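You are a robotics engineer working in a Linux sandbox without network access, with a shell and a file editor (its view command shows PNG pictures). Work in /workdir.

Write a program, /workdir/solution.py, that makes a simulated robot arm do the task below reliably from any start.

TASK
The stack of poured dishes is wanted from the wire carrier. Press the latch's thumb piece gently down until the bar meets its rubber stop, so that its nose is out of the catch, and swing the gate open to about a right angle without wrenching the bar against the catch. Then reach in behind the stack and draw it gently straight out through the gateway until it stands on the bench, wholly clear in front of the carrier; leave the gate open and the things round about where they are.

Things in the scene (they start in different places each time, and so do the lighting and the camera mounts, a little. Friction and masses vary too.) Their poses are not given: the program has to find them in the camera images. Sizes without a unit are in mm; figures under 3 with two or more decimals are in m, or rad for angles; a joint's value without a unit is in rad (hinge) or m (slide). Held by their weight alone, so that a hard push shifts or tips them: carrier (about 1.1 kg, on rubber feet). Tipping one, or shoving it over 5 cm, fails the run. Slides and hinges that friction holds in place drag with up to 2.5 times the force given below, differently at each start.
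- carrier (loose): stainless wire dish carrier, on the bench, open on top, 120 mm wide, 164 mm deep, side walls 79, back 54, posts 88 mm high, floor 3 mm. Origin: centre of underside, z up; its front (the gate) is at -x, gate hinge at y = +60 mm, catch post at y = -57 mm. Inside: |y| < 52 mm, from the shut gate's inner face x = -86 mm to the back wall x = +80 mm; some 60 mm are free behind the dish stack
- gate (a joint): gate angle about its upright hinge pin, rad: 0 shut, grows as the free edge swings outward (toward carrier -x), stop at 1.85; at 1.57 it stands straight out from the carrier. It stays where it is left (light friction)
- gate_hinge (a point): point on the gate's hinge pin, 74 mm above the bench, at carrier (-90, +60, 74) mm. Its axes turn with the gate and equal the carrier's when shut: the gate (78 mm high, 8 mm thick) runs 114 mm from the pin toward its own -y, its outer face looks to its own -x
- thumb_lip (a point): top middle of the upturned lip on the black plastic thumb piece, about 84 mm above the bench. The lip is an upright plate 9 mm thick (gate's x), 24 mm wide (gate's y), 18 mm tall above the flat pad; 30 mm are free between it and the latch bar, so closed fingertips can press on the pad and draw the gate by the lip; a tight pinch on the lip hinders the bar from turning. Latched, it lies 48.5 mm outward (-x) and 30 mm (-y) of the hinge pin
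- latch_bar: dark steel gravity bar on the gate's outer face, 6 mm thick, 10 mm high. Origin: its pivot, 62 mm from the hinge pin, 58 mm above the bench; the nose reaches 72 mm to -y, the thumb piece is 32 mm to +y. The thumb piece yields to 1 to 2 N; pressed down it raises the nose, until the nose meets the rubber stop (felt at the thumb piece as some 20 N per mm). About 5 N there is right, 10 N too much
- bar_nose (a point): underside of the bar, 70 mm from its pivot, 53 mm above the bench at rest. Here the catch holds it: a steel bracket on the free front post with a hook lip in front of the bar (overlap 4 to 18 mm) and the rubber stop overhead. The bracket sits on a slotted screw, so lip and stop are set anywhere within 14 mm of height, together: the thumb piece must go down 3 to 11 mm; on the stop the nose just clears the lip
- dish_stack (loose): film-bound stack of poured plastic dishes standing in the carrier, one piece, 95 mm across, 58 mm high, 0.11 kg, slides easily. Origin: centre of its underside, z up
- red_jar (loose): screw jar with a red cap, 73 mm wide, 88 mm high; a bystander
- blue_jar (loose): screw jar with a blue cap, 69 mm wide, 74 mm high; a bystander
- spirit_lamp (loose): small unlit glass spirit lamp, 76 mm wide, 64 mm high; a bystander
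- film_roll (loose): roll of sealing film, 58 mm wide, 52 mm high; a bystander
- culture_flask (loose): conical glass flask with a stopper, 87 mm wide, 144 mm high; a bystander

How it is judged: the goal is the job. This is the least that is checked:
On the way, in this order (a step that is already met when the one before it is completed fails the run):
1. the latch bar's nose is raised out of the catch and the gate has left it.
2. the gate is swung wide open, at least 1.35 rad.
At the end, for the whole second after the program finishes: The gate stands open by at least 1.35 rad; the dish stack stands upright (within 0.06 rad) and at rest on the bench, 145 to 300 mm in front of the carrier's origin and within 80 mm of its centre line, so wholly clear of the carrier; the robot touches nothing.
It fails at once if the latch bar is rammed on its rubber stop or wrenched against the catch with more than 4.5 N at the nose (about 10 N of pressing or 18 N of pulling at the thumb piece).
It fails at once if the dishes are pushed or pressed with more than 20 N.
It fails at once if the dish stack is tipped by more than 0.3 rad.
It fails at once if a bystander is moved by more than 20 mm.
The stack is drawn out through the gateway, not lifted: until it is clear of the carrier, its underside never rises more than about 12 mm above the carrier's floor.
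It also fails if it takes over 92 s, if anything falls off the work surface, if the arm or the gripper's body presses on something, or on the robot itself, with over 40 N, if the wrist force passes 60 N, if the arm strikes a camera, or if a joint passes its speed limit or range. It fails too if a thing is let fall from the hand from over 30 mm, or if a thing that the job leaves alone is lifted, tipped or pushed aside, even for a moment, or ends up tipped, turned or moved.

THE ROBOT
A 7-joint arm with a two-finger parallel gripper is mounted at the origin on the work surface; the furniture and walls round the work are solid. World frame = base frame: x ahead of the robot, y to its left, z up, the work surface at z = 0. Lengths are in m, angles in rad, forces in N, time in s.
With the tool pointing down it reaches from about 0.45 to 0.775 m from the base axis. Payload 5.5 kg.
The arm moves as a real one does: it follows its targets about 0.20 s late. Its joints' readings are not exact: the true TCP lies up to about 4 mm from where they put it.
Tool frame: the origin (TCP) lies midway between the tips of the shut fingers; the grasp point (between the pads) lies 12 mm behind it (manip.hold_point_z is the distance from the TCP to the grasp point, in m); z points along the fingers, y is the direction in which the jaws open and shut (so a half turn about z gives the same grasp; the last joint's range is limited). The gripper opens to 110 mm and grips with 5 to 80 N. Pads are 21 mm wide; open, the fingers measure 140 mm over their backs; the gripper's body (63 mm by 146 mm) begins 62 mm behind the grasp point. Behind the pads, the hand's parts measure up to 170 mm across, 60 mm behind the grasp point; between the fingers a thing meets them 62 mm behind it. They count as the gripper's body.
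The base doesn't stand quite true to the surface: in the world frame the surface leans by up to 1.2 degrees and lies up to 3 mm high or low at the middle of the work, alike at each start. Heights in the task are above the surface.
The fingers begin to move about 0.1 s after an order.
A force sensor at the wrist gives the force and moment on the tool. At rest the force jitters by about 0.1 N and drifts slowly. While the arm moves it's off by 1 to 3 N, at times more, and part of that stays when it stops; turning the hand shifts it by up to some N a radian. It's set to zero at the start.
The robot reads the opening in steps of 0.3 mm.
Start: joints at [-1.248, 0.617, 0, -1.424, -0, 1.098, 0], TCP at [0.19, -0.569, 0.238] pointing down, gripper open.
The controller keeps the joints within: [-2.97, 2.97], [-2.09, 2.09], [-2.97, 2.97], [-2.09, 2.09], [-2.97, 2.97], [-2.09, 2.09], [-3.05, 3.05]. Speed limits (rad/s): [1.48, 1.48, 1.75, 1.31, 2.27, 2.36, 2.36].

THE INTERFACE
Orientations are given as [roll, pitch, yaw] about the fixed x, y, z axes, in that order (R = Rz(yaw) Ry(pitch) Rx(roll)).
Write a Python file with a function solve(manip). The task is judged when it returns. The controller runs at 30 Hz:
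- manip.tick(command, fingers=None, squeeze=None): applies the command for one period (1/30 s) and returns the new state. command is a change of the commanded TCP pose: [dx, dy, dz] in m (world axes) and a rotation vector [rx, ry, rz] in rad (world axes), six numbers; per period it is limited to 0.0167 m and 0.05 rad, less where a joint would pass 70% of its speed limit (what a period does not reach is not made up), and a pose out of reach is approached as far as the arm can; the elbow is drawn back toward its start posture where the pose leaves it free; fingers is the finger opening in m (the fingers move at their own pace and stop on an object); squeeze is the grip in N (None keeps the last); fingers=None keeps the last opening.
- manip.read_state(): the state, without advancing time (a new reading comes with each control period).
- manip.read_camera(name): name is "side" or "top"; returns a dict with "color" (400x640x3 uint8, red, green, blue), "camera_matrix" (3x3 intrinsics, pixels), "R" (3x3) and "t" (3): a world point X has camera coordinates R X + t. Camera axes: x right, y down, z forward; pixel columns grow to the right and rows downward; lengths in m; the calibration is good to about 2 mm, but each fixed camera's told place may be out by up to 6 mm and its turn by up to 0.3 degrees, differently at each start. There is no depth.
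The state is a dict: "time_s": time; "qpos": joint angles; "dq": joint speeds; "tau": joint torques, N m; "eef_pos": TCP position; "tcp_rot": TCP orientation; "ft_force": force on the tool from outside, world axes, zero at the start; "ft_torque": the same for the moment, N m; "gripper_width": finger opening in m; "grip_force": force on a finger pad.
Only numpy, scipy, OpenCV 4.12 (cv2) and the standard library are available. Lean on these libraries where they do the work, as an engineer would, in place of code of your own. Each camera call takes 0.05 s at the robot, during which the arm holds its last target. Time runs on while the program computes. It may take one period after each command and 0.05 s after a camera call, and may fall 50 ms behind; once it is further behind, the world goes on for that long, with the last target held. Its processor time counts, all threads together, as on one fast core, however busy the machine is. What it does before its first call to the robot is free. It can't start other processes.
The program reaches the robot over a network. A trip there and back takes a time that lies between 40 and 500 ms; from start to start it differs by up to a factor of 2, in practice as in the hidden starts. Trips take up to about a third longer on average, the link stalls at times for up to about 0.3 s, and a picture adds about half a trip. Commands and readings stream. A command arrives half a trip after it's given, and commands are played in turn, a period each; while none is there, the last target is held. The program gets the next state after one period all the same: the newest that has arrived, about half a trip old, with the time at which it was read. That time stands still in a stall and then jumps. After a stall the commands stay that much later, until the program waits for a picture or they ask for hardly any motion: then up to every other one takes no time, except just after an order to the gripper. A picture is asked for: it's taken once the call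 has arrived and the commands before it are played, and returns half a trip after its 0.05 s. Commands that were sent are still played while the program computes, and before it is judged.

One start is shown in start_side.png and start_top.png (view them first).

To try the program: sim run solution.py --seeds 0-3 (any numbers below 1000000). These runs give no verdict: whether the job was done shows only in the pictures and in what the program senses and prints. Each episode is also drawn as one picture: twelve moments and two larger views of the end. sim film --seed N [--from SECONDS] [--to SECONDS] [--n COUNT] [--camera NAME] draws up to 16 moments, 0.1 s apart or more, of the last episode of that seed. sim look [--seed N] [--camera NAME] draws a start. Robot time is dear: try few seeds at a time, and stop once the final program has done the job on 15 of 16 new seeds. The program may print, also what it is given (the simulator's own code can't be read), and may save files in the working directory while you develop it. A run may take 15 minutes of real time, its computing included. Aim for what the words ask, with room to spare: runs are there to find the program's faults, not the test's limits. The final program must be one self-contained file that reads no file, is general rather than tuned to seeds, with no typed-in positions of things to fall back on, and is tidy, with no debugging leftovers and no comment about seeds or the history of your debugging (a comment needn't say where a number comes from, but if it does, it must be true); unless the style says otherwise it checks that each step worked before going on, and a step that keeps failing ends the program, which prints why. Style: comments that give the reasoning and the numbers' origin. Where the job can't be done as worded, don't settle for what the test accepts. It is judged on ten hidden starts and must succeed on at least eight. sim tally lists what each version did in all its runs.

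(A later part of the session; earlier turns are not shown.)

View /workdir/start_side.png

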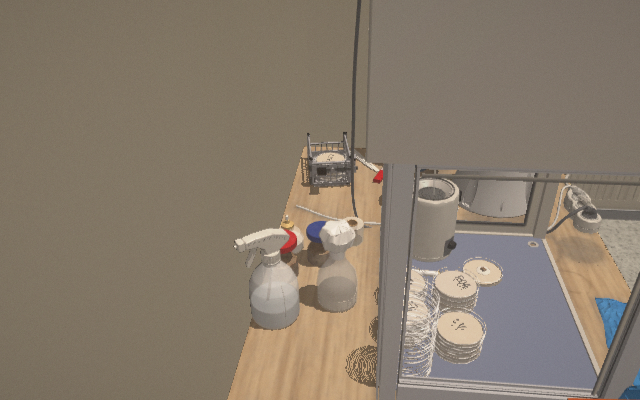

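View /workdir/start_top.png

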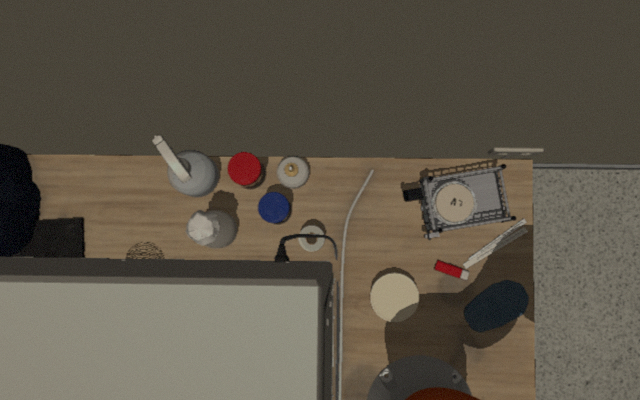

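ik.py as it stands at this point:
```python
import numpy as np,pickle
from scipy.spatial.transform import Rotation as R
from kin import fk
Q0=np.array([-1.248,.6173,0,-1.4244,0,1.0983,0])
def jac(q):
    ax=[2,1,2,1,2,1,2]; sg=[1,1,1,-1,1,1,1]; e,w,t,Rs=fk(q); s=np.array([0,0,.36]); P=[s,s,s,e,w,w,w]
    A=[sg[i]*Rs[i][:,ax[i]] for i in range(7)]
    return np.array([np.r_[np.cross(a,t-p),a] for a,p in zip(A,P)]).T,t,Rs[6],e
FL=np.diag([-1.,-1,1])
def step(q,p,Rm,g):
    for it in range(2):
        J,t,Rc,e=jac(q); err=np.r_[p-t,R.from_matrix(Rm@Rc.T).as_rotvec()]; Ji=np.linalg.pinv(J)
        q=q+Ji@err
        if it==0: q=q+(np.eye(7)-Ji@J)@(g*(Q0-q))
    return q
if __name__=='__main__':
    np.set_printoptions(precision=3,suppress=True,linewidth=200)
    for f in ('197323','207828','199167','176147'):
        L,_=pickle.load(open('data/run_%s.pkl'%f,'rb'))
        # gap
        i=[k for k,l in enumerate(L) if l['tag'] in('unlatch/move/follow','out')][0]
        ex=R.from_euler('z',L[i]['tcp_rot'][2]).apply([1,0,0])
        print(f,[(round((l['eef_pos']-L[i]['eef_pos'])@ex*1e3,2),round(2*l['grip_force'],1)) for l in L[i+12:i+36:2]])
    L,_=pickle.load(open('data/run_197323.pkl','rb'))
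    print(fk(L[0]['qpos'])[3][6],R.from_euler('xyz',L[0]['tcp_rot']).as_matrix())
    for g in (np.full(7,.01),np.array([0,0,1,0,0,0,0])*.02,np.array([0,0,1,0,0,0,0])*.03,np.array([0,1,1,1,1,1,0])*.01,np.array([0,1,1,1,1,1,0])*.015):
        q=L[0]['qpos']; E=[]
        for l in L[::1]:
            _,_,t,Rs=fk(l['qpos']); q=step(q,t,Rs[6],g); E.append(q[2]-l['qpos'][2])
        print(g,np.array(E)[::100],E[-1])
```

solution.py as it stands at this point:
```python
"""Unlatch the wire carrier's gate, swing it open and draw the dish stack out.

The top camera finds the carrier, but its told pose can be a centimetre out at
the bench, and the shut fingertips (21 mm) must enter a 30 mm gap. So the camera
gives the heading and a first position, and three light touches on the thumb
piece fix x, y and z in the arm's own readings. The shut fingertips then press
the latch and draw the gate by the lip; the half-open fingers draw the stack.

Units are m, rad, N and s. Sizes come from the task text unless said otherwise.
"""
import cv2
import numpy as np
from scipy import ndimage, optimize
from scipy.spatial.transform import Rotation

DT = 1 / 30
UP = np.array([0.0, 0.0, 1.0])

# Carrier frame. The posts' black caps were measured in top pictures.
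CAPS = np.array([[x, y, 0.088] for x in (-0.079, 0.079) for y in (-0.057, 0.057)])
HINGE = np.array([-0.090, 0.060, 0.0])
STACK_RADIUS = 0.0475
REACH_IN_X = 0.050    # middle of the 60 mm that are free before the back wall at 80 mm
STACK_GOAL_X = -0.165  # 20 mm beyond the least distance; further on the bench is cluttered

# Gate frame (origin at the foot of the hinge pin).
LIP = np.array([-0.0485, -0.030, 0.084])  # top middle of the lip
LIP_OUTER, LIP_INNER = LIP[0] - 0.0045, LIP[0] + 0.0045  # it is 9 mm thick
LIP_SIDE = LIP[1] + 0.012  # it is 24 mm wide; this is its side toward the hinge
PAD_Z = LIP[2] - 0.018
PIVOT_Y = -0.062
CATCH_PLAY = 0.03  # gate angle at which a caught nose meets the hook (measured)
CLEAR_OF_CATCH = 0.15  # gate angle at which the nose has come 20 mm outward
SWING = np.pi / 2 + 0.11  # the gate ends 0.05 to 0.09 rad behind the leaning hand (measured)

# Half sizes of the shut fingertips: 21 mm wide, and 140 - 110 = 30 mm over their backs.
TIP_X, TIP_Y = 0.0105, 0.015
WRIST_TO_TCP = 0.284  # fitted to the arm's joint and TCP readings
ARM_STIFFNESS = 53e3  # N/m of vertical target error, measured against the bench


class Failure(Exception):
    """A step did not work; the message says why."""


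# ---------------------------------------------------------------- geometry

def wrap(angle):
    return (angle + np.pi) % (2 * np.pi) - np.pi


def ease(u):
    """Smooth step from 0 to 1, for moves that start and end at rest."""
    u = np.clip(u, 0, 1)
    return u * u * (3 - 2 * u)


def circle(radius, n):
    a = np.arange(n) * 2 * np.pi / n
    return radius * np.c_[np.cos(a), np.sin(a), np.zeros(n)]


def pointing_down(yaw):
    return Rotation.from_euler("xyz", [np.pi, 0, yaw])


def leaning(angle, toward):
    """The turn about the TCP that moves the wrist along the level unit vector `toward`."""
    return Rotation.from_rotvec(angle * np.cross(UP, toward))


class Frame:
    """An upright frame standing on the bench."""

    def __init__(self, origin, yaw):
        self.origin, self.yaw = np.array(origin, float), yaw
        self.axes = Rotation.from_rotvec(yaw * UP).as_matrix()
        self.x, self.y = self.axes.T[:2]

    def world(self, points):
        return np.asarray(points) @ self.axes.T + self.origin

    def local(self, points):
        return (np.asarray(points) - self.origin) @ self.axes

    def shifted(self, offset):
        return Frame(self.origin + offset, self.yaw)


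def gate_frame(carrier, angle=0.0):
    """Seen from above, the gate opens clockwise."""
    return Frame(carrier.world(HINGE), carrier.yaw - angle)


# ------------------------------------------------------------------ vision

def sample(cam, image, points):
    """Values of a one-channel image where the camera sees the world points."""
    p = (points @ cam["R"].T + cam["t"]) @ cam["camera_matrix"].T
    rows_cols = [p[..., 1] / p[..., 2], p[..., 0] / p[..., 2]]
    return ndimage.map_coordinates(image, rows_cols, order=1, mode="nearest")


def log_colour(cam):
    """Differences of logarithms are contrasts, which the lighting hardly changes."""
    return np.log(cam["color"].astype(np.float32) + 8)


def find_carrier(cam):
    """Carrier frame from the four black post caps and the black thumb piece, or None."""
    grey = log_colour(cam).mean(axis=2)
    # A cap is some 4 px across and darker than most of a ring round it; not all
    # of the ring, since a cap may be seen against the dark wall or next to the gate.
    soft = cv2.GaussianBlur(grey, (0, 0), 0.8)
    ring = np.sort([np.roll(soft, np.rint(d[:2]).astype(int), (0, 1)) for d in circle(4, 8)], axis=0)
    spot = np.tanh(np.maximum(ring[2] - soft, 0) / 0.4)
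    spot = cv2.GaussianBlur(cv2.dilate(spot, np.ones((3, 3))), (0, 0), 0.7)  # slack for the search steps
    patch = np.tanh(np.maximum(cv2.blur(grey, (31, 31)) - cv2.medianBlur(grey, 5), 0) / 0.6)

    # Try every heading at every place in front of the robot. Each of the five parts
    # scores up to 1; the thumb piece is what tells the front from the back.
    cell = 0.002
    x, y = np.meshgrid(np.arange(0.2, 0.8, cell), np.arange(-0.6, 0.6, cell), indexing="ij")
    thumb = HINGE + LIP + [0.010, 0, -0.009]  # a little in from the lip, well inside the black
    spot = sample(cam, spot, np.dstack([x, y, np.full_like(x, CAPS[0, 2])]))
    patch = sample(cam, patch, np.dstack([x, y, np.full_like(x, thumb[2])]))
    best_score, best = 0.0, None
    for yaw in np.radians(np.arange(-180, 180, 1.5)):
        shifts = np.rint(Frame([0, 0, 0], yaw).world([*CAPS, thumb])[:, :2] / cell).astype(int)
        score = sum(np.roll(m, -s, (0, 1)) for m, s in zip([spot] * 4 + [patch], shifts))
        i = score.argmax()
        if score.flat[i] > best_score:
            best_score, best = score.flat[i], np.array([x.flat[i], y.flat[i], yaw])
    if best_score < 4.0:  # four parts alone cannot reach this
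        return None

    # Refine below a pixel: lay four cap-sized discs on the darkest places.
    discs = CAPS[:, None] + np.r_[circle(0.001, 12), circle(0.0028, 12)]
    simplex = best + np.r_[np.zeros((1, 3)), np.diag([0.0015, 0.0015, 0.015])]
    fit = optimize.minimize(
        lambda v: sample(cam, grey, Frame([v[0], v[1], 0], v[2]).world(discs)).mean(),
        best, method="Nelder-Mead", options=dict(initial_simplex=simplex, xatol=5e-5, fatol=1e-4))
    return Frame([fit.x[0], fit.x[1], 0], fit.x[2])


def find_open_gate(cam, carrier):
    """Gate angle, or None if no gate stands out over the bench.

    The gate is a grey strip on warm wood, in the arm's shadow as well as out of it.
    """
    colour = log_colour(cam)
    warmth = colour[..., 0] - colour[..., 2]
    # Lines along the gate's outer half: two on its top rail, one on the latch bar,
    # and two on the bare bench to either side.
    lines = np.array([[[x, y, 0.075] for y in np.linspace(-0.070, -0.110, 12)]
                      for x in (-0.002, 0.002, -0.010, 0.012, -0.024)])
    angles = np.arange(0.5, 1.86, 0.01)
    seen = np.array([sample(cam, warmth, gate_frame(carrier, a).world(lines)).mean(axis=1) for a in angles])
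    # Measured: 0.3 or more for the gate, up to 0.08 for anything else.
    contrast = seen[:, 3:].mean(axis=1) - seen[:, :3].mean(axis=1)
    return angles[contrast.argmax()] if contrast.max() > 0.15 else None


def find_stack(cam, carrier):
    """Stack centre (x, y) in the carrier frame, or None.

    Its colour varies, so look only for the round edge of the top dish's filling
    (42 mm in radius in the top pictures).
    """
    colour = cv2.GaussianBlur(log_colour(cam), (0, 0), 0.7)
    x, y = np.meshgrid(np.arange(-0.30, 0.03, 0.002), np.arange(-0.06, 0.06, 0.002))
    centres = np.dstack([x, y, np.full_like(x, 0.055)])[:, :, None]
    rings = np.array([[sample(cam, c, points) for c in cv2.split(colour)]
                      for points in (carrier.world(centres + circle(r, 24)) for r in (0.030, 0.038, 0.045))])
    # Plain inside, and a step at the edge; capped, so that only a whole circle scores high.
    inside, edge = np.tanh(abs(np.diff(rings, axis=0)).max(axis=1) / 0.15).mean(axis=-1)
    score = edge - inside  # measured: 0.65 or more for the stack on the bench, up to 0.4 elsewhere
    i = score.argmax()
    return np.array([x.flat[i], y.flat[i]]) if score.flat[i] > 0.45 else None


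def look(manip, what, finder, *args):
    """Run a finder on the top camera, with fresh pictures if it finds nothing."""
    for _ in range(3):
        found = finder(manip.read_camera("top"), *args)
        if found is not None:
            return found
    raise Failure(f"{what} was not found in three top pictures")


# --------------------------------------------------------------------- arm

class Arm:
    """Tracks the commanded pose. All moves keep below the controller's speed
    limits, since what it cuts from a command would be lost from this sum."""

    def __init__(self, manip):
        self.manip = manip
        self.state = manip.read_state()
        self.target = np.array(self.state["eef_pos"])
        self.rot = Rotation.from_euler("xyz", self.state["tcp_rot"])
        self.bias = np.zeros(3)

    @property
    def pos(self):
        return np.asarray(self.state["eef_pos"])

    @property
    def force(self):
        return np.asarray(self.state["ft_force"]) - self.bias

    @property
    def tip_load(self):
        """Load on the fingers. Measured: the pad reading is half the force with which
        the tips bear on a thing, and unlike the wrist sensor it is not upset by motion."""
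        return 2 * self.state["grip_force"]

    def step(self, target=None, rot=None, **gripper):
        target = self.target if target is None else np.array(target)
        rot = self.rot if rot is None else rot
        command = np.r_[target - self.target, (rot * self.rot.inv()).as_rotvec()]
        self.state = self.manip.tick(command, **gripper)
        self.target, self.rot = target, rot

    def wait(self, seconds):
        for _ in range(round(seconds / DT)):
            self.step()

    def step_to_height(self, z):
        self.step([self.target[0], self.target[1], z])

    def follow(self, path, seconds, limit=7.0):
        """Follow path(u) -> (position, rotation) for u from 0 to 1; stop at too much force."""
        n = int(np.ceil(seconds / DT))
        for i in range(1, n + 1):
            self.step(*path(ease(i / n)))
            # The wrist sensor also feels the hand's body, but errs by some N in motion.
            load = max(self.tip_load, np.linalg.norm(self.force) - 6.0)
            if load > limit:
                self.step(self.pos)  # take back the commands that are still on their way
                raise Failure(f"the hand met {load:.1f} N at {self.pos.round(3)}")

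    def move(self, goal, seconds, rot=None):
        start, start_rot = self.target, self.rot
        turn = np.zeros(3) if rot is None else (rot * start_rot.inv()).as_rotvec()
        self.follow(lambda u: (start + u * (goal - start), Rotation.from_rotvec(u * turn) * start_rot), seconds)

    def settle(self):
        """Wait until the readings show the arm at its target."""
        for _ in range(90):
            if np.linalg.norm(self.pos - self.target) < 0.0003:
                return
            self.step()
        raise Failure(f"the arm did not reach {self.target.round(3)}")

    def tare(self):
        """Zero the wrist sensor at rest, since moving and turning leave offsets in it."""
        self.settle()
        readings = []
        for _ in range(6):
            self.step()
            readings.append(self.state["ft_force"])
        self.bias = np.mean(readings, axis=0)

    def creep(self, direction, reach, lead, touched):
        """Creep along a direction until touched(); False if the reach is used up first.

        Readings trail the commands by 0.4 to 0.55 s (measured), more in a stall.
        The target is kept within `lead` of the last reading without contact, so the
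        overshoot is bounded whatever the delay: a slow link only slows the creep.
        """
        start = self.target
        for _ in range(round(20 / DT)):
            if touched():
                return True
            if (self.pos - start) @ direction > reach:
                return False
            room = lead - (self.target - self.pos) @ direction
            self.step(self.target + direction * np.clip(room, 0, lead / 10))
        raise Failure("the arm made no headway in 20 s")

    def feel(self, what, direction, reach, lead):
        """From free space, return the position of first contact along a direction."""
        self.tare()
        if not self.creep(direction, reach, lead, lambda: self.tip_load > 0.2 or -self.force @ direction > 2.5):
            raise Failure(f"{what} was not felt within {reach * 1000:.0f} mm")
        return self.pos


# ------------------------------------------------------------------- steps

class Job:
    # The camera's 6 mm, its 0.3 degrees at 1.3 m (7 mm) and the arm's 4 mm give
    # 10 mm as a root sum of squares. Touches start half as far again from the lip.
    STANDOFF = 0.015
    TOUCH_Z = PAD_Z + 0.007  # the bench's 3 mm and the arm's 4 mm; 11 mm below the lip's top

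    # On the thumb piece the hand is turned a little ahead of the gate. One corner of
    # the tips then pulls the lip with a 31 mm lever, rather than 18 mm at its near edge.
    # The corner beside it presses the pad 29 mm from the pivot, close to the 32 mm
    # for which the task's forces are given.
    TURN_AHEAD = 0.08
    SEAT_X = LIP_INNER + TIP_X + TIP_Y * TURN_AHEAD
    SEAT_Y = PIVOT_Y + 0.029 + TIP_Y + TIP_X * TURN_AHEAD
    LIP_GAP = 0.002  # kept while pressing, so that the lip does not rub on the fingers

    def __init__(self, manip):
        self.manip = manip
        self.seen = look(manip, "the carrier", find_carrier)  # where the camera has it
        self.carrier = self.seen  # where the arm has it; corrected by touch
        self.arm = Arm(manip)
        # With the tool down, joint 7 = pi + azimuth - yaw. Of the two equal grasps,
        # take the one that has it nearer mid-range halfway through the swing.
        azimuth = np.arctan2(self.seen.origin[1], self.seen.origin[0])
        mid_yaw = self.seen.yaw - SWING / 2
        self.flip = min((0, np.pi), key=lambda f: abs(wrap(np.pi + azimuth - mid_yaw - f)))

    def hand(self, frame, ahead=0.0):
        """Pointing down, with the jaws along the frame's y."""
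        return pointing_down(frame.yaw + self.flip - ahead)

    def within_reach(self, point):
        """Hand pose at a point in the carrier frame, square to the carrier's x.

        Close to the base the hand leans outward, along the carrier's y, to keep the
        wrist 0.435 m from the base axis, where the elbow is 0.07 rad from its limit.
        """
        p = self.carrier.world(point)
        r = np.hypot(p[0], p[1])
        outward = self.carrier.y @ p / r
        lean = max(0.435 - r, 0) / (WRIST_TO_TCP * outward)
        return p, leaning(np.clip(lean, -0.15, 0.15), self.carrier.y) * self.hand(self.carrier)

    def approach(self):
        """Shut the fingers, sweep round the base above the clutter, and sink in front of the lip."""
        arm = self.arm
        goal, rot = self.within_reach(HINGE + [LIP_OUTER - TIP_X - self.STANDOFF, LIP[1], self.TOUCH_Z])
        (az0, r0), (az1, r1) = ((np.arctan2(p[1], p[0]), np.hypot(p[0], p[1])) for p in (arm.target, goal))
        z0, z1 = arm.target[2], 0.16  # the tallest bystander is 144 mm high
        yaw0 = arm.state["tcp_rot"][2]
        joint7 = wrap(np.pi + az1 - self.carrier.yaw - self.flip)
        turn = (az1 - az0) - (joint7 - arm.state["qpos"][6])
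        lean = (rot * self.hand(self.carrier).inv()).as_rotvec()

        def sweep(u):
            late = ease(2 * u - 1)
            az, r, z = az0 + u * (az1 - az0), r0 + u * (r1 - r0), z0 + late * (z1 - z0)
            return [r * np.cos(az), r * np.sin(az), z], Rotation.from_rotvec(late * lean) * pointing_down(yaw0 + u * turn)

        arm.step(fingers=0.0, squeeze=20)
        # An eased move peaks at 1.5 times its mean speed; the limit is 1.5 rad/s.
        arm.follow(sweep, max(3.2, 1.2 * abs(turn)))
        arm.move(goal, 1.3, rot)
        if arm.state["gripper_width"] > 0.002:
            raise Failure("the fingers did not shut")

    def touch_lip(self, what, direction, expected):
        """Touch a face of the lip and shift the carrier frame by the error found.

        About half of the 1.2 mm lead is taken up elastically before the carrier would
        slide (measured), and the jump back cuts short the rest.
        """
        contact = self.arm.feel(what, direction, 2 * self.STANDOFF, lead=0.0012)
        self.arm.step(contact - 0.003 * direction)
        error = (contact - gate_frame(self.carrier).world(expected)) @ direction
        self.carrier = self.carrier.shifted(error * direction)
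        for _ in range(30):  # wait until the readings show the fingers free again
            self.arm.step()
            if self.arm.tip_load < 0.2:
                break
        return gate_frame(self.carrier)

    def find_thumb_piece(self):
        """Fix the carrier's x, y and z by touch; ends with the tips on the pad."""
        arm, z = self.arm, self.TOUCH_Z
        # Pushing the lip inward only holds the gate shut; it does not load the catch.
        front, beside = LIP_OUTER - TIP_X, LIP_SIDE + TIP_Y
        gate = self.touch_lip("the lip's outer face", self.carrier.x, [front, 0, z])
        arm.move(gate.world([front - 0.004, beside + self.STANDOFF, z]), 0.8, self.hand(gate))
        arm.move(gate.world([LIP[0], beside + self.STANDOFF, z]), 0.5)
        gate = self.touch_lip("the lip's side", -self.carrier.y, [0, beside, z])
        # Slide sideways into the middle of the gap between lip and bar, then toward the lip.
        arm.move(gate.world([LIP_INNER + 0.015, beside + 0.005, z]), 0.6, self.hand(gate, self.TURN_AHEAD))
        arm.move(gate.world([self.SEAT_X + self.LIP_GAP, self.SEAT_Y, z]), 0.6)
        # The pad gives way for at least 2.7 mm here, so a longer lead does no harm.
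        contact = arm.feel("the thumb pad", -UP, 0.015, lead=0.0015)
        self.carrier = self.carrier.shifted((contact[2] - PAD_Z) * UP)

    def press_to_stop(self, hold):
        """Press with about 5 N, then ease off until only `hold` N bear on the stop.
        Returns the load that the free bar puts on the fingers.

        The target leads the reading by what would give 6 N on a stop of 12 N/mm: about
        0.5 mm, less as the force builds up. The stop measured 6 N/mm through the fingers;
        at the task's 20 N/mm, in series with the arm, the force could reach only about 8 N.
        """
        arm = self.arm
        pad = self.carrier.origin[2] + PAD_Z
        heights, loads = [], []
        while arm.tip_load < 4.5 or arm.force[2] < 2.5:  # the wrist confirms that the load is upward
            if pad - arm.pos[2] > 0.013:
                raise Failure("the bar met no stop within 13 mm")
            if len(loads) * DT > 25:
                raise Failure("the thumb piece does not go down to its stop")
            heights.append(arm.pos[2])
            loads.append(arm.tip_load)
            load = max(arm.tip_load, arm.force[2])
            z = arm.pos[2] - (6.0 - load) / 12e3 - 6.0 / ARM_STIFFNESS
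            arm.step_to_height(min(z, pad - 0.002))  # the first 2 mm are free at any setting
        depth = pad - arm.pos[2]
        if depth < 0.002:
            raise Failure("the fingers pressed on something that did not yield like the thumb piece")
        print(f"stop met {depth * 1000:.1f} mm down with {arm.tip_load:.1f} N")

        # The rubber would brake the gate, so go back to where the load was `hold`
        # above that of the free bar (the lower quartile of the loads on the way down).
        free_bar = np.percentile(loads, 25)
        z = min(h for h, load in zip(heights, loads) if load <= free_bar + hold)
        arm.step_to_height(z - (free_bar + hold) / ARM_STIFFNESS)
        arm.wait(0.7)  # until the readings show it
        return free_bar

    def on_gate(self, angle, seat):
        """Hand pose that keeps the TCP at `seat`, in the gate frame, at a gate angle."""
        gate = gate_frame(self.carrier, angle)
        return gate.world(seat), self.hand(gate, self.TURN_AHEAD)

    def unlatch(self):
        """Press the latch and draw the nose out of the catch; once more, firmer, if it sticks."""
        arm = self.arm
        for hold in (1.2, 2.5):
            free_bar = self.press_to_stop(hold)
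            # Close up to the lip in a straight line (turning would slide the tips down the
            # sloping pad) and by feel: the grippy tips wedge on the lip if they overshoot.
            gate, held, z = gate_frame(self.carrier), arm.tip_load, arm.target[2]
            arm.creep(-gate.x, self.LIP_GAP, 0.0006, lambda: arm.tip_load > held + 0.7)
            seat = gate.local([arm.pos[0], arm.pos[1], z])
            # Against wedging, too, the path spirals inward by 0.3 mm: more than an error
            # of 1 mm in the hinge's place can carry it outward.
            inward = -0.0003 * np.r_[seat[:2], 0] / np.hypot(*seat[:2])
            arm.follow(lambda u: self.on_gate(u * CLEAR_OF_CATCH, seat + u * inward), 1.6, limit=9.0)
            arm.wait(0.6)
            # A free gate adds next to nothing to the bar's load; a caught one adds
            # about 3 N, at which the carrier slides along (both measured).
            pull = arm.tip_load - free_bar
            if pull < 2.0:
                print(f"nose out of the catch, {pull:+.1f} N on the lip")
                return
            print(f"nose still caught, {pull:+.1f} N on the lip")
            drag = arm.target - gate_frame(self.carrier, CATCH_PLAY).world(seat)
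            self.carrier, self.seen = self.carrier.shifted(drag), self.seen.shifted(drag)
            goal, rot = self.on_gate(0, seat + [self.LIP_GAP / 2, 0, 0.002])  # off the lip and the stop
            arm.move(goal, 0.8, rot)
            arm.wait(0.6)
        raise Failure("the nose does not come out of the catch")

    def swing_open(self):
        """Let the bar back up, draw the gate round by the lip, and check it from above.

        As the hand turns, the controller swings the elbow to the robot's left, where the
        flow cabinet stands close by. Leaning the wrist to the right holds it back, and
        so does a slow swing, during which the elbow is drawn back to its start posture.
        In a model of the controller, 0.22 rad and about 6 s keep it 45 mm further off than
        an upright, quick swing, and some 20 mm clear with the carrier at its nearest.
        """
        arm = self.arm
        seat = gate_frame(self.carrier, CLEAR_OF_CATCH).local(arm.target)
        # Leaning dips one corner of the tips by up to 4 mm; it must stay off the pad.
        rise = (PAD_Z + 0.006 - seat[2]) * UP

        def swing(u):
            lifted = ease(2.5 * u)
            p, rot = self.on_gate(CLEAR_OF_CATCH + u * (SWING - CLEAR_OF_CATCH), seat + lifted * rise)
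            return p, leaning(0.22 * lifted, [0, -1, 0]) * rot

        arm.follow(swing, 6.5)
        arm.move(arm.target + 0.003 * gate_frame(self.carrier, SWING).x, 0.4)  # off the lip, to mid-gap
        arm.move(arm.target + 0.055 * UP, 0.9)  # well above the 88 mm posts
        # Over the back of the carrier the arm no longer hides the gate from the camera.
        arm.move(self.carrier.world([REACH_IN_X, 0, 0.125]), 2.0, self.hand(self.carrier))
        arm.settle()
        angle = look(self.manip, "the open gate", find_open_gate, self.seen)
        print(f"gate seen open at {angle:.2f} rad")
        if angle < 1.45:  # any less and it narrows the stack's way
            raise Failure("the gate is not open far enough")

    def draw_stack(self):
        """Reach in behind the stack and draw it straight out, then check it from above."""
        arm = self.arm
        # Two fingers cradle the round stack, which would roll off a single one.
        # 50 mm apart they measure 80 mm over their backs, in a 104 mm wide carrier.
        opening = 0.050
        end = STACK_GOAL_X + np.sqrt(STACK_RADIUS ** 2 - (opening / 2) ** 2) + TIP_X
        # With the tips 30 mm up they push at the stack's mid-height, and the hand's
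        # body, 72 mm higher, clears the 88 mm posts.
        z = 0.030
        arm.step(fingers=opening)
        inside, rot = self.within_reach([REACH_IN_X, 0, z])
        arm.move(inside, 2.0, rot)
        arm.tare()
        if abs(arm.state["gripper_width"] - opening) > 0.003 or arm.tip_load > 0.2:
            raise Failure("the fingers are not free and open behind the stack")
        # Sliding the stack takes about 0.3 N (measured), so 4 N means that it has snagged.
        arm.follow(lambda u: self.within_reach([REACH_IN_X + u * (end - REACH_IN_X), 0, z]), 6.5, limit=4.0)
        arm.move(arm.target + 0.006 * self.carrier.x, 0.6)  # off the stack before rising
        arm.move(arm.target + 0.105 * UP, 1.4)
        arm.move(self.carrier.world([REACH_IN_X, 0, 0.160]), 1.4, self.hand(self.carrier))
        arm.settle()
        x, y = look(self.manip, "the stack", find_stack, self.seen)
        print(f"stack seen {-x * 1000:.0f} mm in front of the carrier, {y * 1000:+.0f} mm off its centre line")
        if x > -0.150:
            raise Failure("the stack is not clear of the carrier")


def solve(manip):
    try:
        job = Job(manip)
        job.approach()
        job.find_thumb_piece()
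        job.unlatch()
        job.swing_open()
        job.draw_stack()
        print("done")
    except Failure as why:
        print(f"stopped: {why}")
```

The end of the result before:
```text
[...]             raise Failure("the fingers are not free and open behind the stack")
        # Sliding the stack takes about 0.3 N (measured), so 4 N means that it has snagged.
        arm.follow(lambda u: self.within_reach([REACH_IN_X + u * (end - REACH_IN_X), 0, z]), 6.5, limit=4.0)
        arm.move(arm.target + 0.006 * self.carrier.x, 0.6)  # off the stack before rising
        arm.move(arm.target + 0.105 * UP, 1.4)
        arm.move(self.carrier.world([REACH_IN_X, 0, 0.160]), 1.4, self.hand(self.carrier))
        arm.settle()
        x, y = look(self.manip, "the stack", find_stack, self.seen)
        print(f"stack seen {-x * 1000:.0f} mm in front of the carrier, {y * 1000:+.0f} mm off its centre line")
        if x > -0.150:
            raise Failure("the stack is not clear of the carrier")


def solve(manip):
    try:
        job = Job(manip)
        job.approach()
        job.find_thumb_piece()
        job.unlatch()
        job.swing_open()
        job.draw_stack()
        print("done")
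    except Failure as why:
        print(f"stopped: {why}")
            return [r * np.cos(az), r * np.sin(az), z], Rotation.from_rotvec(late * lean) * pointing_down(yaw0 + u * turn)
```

```bash
cd /workdir; python3 - <<'E'
s=open('solution.py').read()
def rep(a,b):
    global s
    assert s.count(a)==1,a
    s=s.replace(a,b)
rep('''            return [r * np.cos(az), r * np.sin(az), z], Rotation.from_rotvec(late * lean) * pointing_down(yaw0 + u * turn)
''','''            upright = pointing_down(yaw0 + u * turn)
            return [r * np.cos(az), r * np.sin(az), z], Rotation.from_rotvec(late * lean) * upright
''')
rep("further on the bench is cluttered","further out, the bench is cluttered")
rep("REACH_IN_X = 0.050    #","REACH_IN_X = 0.050  #")
rep("up to 0.08 for anything else.","up to 0.08 when it is shut.")
rep("keep it 45 mm further off than\n        an upright","keep it some 45 mm further off\n        than an upright")
rep("and some 20 mm clear","and about 20 mm clear")
rep('''    def step_to_height(''','''    def wait_until(self, condition, complaint):
        """Hold the target until the late readings meet a condition, for 3 s at most."""
        for _ in range(round(3 / DT)):
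            if condition():
                return
            self.step()
        raise Failure(complaint)

    def step_to_height(''')
rep('''        """Wait until the readings show the arm at its target."""
        for _ in range(90):
            if np.linalg.norm(self.pos - self.target) < 0.0003:
                return
            self.step()
        raise Failure(f"the arm did not reach {self.target.round(3)}")
''','''        self.wait_until(lambda: np.linalg.norm(self.pos - self.target) < 0.0003,
                        f"the arm did not reach {self.target.round(3)}")
''')
rep('''        for _ in range(30):  # wait until the readings show the fingers free again
            self.arm.step()
            if self.arm.tip_load < 0.2:
                break
''','''        self.arm.wait_until(lambda: self.arm.tip_load < 0.2, f"the fingers did not come free of {what}")
''')
rep('''        while arm.tip_load < 4.5 or arm.force[2] < 2.5:  # the wrist confirms that the load is upward
''','''        while True:
            # Both sensors must agree: the wrist drifts, and the pads do not tell direction.
            lesser, load = sorted([arm.tip_load, arm.force[2]])
            if load > 4.5 and lesser > 3.0:
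                break
''')
rep('''            load = max(arm.tip_load, arm.force[2])
''','')
rep('''with {arm.tip_load:.1f} N")''','''with {load:.1f} N")''')
rep('''if load <= free_bar + hold)''','''if f <= free_bar + hold)''')
rep('''for h, load in zip''','''for h, f in zip''')
rep('''        arm.wait(0.7)  # until the readings show it
''','''        arm.wait_until(lambda: arm.tip_load < free_bar + hold + 0.5, "the load on the stop did not ease")
        arm.wait(0.3)  # for the rest of the arm's lag
''')
rep('''            # A free gate adds next to nothing to the bar's load; a caught one adds
            # about 3 N, at which the carrier slides along (both measured).
            pull = arm.tip_load - free_bar
''','''            # A free gate adds next to nothing to the bar's load; a caught one adds about
            # 3 N, at which the carrier slides along (both measured). Wedged tips add load
            # as well, but through the hinge, so the wrist must feel it against the swing.
            lever = gate_frame(self.carrier, CLEAR_OF_CATCH).axes @ [LIP_INNER, LIP[1], 0]
            pull = min(arm.tip_load - free_bar, np.cross(lever, arm.force)[2] / np.linalg.norm(lever))
''')
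rep('''"""Press with about 5 N, then ease off until only `hold` N bear on the stop.
        Returns the load that the free bar puts on the fingers.
''','''"""Press with about 5 N, ease off to `hold` N on the stop, and return the free bar's load.
''')
open('solution.py','w').write(s)
import pickle,numpy as np,solution as S
for f in ('199167','195894','205967','186100'):
    L,p=pickle.load(open('data/run_%s.pkl'%f,'rb')); c=S.find_carrier(p[0][1])
    b=[l['ft_force'] for l in L if l['tag']=='find_thumb_piece/feel/tare'][-1]
    lever=S.gate_frame(c,.15).axes@[S.LIP_INNER,S.LIP[1],0]
    print(f,[round(np.cross(lever,L[i]['ft_force']-b)[2]/np.linalg.norm(lever),2) for i in range(len(L)-1) if L[i]['tag']=='unlatch/wait' and L[i+1]['tag'] in('unlatch/move/follow','swing_open/follow')])
E
sim run solution.py --seeds 100-103
```

```text
199167 [np.float64(3.37), np.float64(1.07)]
195894 [np.float64(0.7)]
205967 [np.float64(0.24)]
186100 [np.float64(0.78)]
seed 100: ran (62.69 s, 0.11 s of it while the program computed)
  peaks (forces smoothed over 0.04 s; joint_speed as a share of its limit): {'wrist_N': 5.7, 'joint_speed': 0.5}
  printed:
    stop met 8.3 mm down with 4.6 N
    nose out of the catch, -0.4 N on the lip
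    gate seen open at 1.61 rad
    stack seen 164 mm in front of the carrier, +4 mm off its centre line
    done
seed 101: ran (69.93 s, 0.15 s of it while the program computed)
  peaks (forces smoothed over 0.04 s; joint_speed as a share of its limit): {'wrist_N': 5.84, 'joint_speed': 0.5}
  printed:
    stop met 10.1 mm down with 4.5 N
    nose out of the catch, -0.4 N on the lip
    gate seen open at 1.59 rad
    stack seen 162 mm in front of the carrier, -4 mm off its centre line
    done
seed 102: ran (73.32 s, 0.13 s of it while the program computed)
  peaks (forces smoothed over 0.04 s; joint_speed as a share of its limit): {'wrist_N': 6.58, 'joint_speed': 0.5}
  printed:
    stop met 10.1 mm down with 4.7 N
    nose out of the catch, -0.3 N on the lip
    gate seen open at 1.62 rad
    stack seen 162 mm in front of the carrier, +0 mm off its centre line
    done
seed 103: ran (78.16 s, 0.14 s of it while the program computed)
  peaks (forces smoothed over 0.04 s; joint_speed as a share of its limit): {'wrist_N': 5.44, 'joint_speed': 0.5}
  printed:
    stop met 8.4 mm down with 4.5 N
    nose out of the catch, -0.3 N on the lip
    gate seen open at 1.58 rad
    stack seen 160 mm in front of the carrier, +0 mm off its centre line
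    done
seed 100 drawn, picture: /workdir/pics/film_26_100.png
seed 101 drawn, picture: /workdir/pics/film_26_101.png
seed 102 drawn, picture: /workdir/pics/film_26_102.png
seed 103 drawn, picture: /workdir/pics/film_26_103.png
4 run
```

```bash
cd /workdir; sim run solution.py --seeds 104-109 | grep -v drawn; sim run solution.py --seeds 110-115 | grep -v drawn
python3 - <<'E'
import cv2,glob,numpy as np
I=[]
for s in range(100,116):
    im=cv2.imread(sorted(glob.glob('pics/film_*_%d.png'%s))[-1])[675:,:600][115:285,170:470]
    im=cv2.resize(im,None,fx=1.6,fy=1.6,interpolation=cv2.INTER_CUBIC); cv2.putText(im,str(s),(5,20),0,.7,(0,255,255),2); I.append(im)
cv2.imwrite('t.png',np.vstack([np.hstack(I[i:i+4]) for i in range(0,16,4)]))
E
```

View /workdir/t.png

```text
seed 104: ran (64.43 s, 0.15 s of it while the program computed)
  peaks (forces smoothed over 0.04 s; joint_speed as a share of its limit): {'wrist_N': 6.18, 'joint_speed': 0.5}
  printed:
    stop met 8.0 mm down with 4.5 N
    nose out of the catch, -0.4 N on the lip
    gate seen open at 1.60 rad
    stack seen 160 mm in front of the carrier, -2 mm off its centre line
    done
seed 105: ran (81.7 s, 0.13 s of it while the program computed)
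  peaks (forces smoothed over 0.04 s; joint_speed as a share of its limit): {'wrist_N': 6.04, 'joint_speed': 0.5}
  printed:
    stop met 7.8 mm down with 4.6 N
    nose out of the catch, -0.3 N on the lip
    gate seen open at 1.61 rad
    stack seen 162 mm in front of the carrier, +0 mm off its centre line
    done
seed 106: ran (67.58 s, 0.14 s of it while the program computed)
  peaks (forces smoothed over 0.04 s; joint_speed as a share of its limit): {'wrist_N': 6.9, 'joint_speed': 0.51}
  printed:
    stop met 6.0 mm down with 4.5 N
    nose out of the catch, -0.5 N on the lip
    gate seen open at 1.60 rad
    stack seen 162 mm in front of the carrier, +2 mm off its centre line
    done
seed 107: ran (60.97 s, 0.16 s of it while the program computed)
  peaks (forces smoothed over 0.04 s; joint_speed as a share of its limit): {'wrist_N': 5.31, 'joint_speed': 0.5}
  printed:
    stop met 5.0 mm down with 4.5 N
    nose out of the catch, -0.2 N on the lip
    gate seen open at 1.60 rad
    stack seen 164 mm in front of the carrier, +2 mm off its centre line
    done
seed 108: ran (62.68 s, 0.13 s of it while the program computed)
  peaks (forces smoothed over 0.04 s; joint_speed as a share of its limit): {'wrist_N': 5.17, 'joint_speed': 0.5}
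  printed:
    stop met 6.8 mm down with 4.6 N
    nose out of the catch, -0.3 N on the lip
    gate seen open at 1.61 rad
    stack seen 164 mm in front of the carrier, +4 mm off its centre line
    done
seed 109: ran (60.34 s, 0.12 s of it while the program computed)
  peaks (forces smoothed over 0.04 s; joint_speed as a share of its limit): {'wrist_N': 5.47, 'joint_speed': 0.5}
  printed:
    stop met 7.4 mm down with 4.6 N
    nose out of the catch, -0.4 N on the lip
    gate seen open at 1.61 rad
    stack seen 162 mm in front of the carrier, -2 mm off its centre line
    done
6 run
seed 110: ran (62.62 s, 0.06 s of it while the program computed)
  peaks (forces smoothed over 0.04 s; joint_speed as a share of its limit): {'wrist_N': 5.11, 'joint_speed': 0.5}
  printed:
    stop met 4.6 mm down with 4.6 N
    nose out of the catch, -0.1 N on the lip
    gate seen open at 1.61 rad
    stack seen 158 mm in front of the carrier, -2 mm off its centre line
    done
seed 111: ran (58.13 s, 0.12 s of it while the program computed)
  peaks (forces smoothed over 0.04 s; joint_speed as a share of its limit): {'wrist_N': 5.16, 'joint_speed': 0.5}
  printed:
    stop met 5.5 mm down with 4.6 N
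    nose out of the catch, +0.0 N on the lip
    gate seen open at 1.59 rad
    stack seen 166 mm in front of the carrier, +2 mm off its centre line
    done
seed 112: ran (68.26 s, 0.06 s of it while the program computed)
  peaks (forces smoothed over 0.04 s; joint_speed as a share of its limit): {'wrist_N': 5.33, 'joint_speed': 0.5}
  printed:
    stop met 5.9 mm down with 4.6 N
    nose out of the catch, -0.3 N on the lip
    gate seen open at 1.61 rad
    stack seen 164 mm in front of the carrier, -2 mm off its centre line
    done
seed 113: ran (66.83 s, 0.06 s of it while the program computed)
  peaks (forces smoothed over 0.04 s; joint_speed as a share of its limit): {'wrist_N': 6.12, 'joint_speed': 0.5}
  printed:
    stop met 4.2 mm down with 4.5 N
    nose out of the catch, -0.4 N on the lip
    gate seen open at 1.60 rad
    stack seen 166 mm in front of the carrier, -2 mm off its centre line
    done
seed 114: ran (59.28 s)
  peaks (forces smoothed over 0.04 s; joint_speed as a share of its limit): {'wrist_N': 5.06, 'joint_speed': 0.5}
  printed:
    stop met 9.5 mm down with 4.5 N
    nose out of the catch, -0.3 N on the lip
    gate seen open at 1.60 rad
    stack seen 162 mm in front of the carrier, -2 mm off its centre line
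    done
seed 115: ran (60.98 s, 0.05 s of it while the program computed)
  peaks (forces smoothed over 0.04 s; joint_speed as a share of its limit): {'wrist_N': 5.63, 'joint_speed': 0.5}
  printed:
    stop met 5.3 mm down with 4.6 N
    nose out of the catch, -0.4 N on the lip
    gate seen open at 1.61 rad
    stack seen 162 mm in front of the carrier, -2 mm off its centre line
    done
6 run
```

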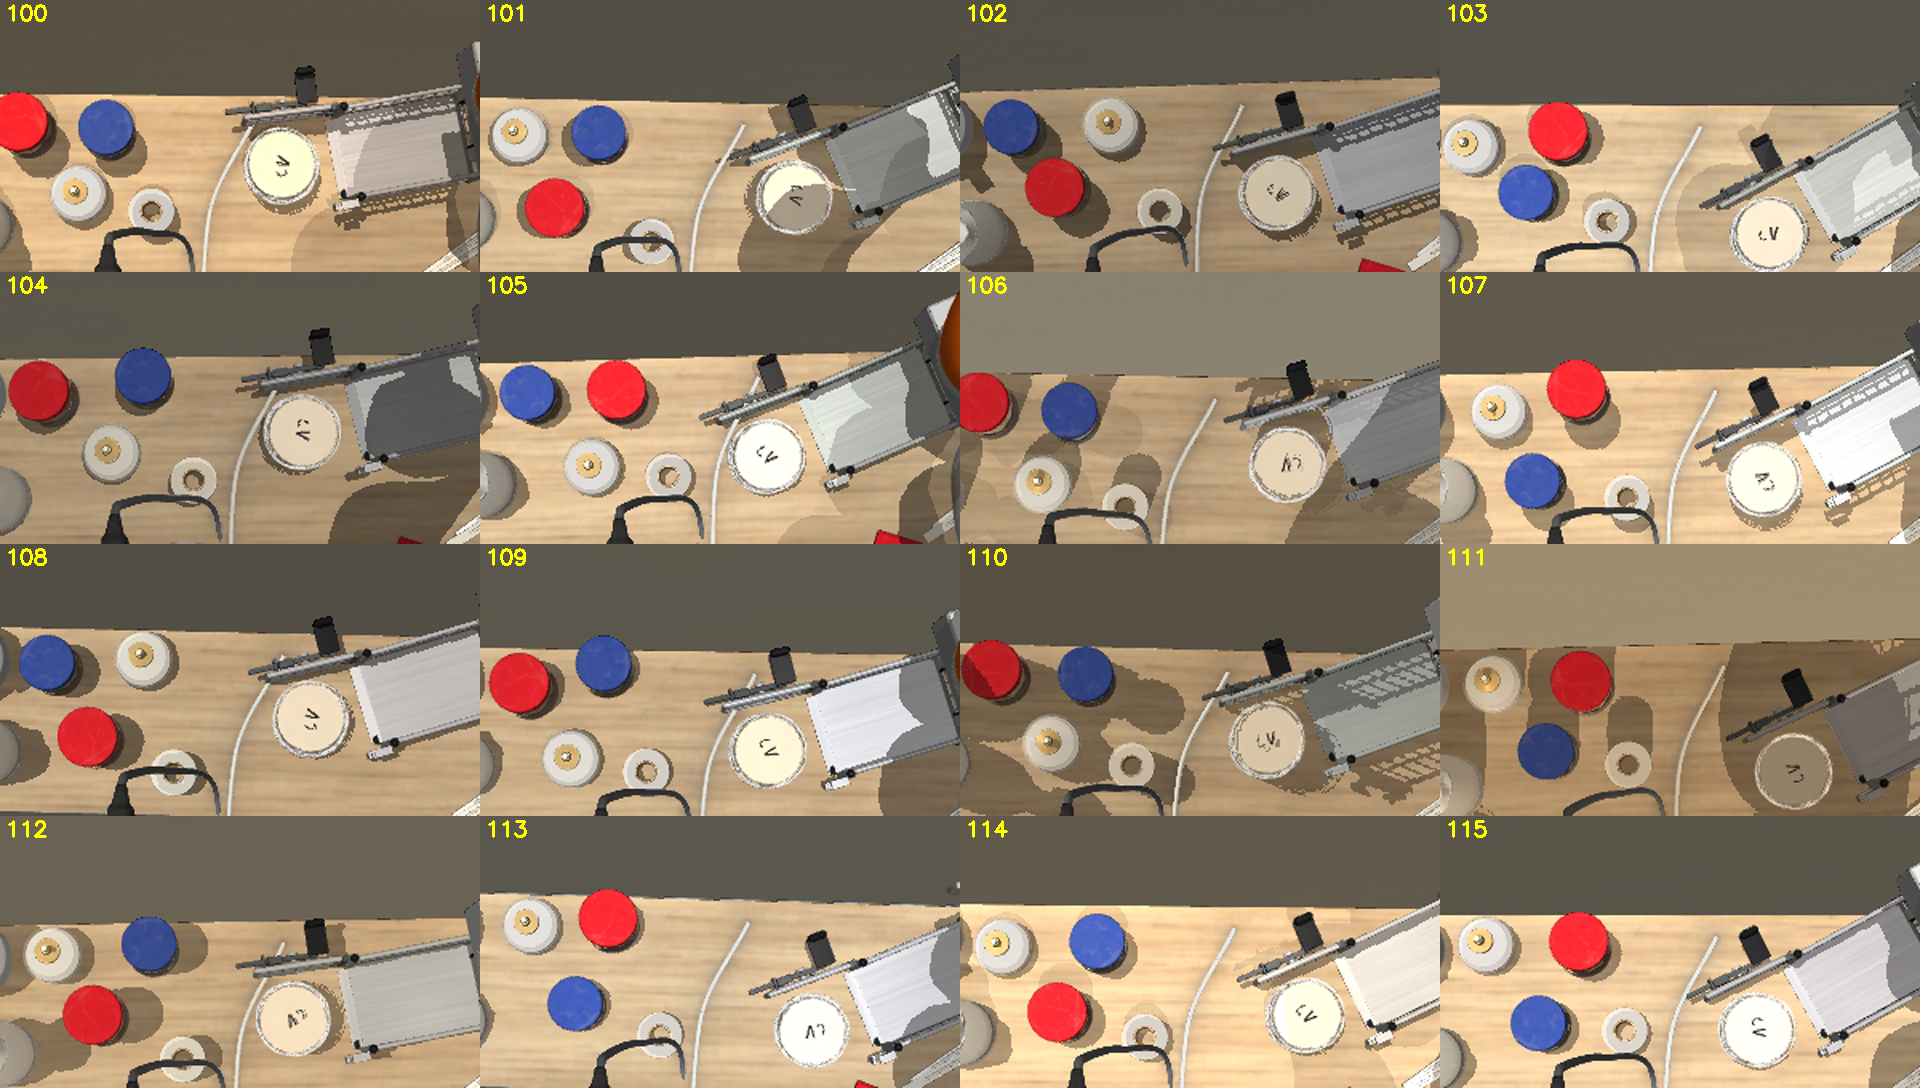

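```bash
cd /workdir; sim film --seed 105 --from 68 --to 81 --n 6 --camera side; sim tally; grep -nE "seed|open\(|pickle" solution.py; rm -f dev.py dev2.py exp.py exp_body.py; ls -t pics | head -1
```

```text
picture: /workdir/pics/part_0_105.png
version 1, cap.py: 2 runs, on seeds 0-1; peak wrist force 0 N, highest fall 0 mm, largest shift of a thing to be left alone 0 mm
version 2, cap.py: 8 runs, on seeds 2-9; peak wrist force 0 N, highest fall 0 mm, largest shift of a thing to be left alone 0 mm
version 3, exp.py: 1 runs, on seeds 0; peak wrist force 36 N, highest fall 0 mm, largest shift of a thing to be left alone 0 mm
version 4, dev.py: 1 runs, on seeds 0; peak wrist force 5 N, highest fall 0 mm, largest shift of a thing to be left alone 0 mm
version 5, dev.py: 1 runs, on seeds 7; peak wrist force 5 N, highest fall 0 mm, largest shift of a thing to be left alone 0 mm
version 6, dev.py: 3 runs, on seeds 1-3; peak wrist force 6 N, highest fall 0 mm, largest shift of a thing to be left alone 0 mm
version 7, dev.py: 1 runs, on seeds 1; peak wrist force 5 N, highest fall 0 mm, largest shift of a thing to be left alone 0 mm
version 8, dev.py: 1 runs, on seeds 3; peak wrist force 4 N, highest fall 0 mm, largest shift of a thing to be left alone 0 mm
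version 9, dev2.py: 1 runs, on seeds 3; peak wrist force 5 N, highest fall 0 mm, largest shift of a thing to be left alone 0 mm
version 10, dev.py: 3 runs, on seeds 8-10; peak wrist force 6 N, highest fall 0 mm, largest shift of a thing to be left alone 0 mm
version 11, solution.py as it stands: 16 runs, on seeds 100-115; peak wrist force 7 N, highest fall 0 mm, largest shift of a thing to be left alone 0 mm
464:    def swing_open(self):
528:        job.swing_open()
part_0_105.png
```

View /workdir/pics/part_0_105.png

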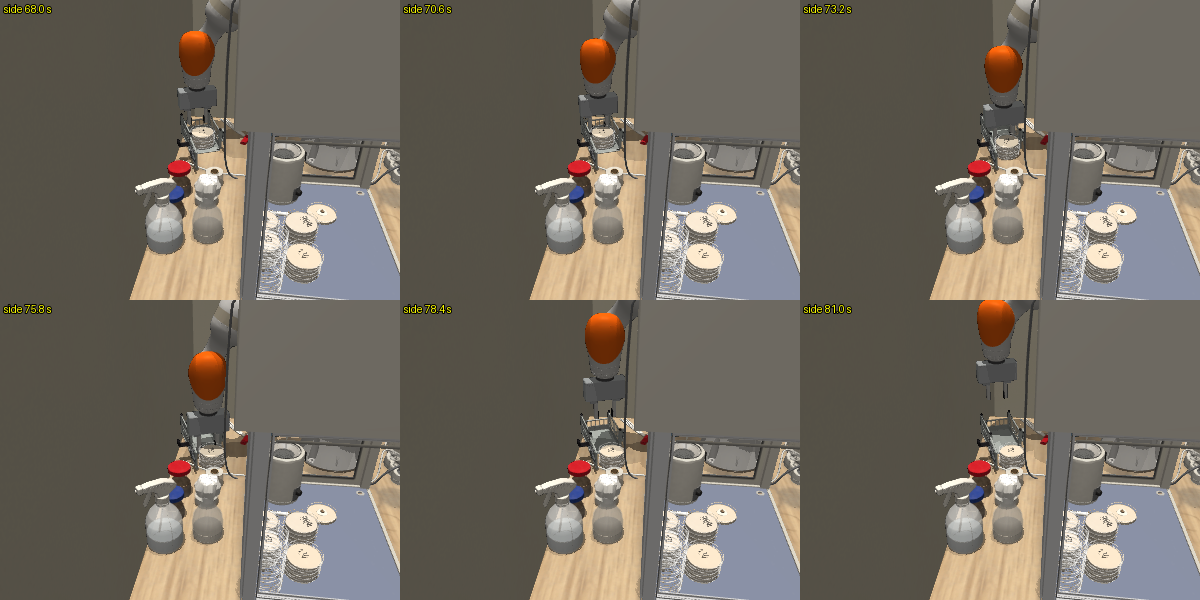

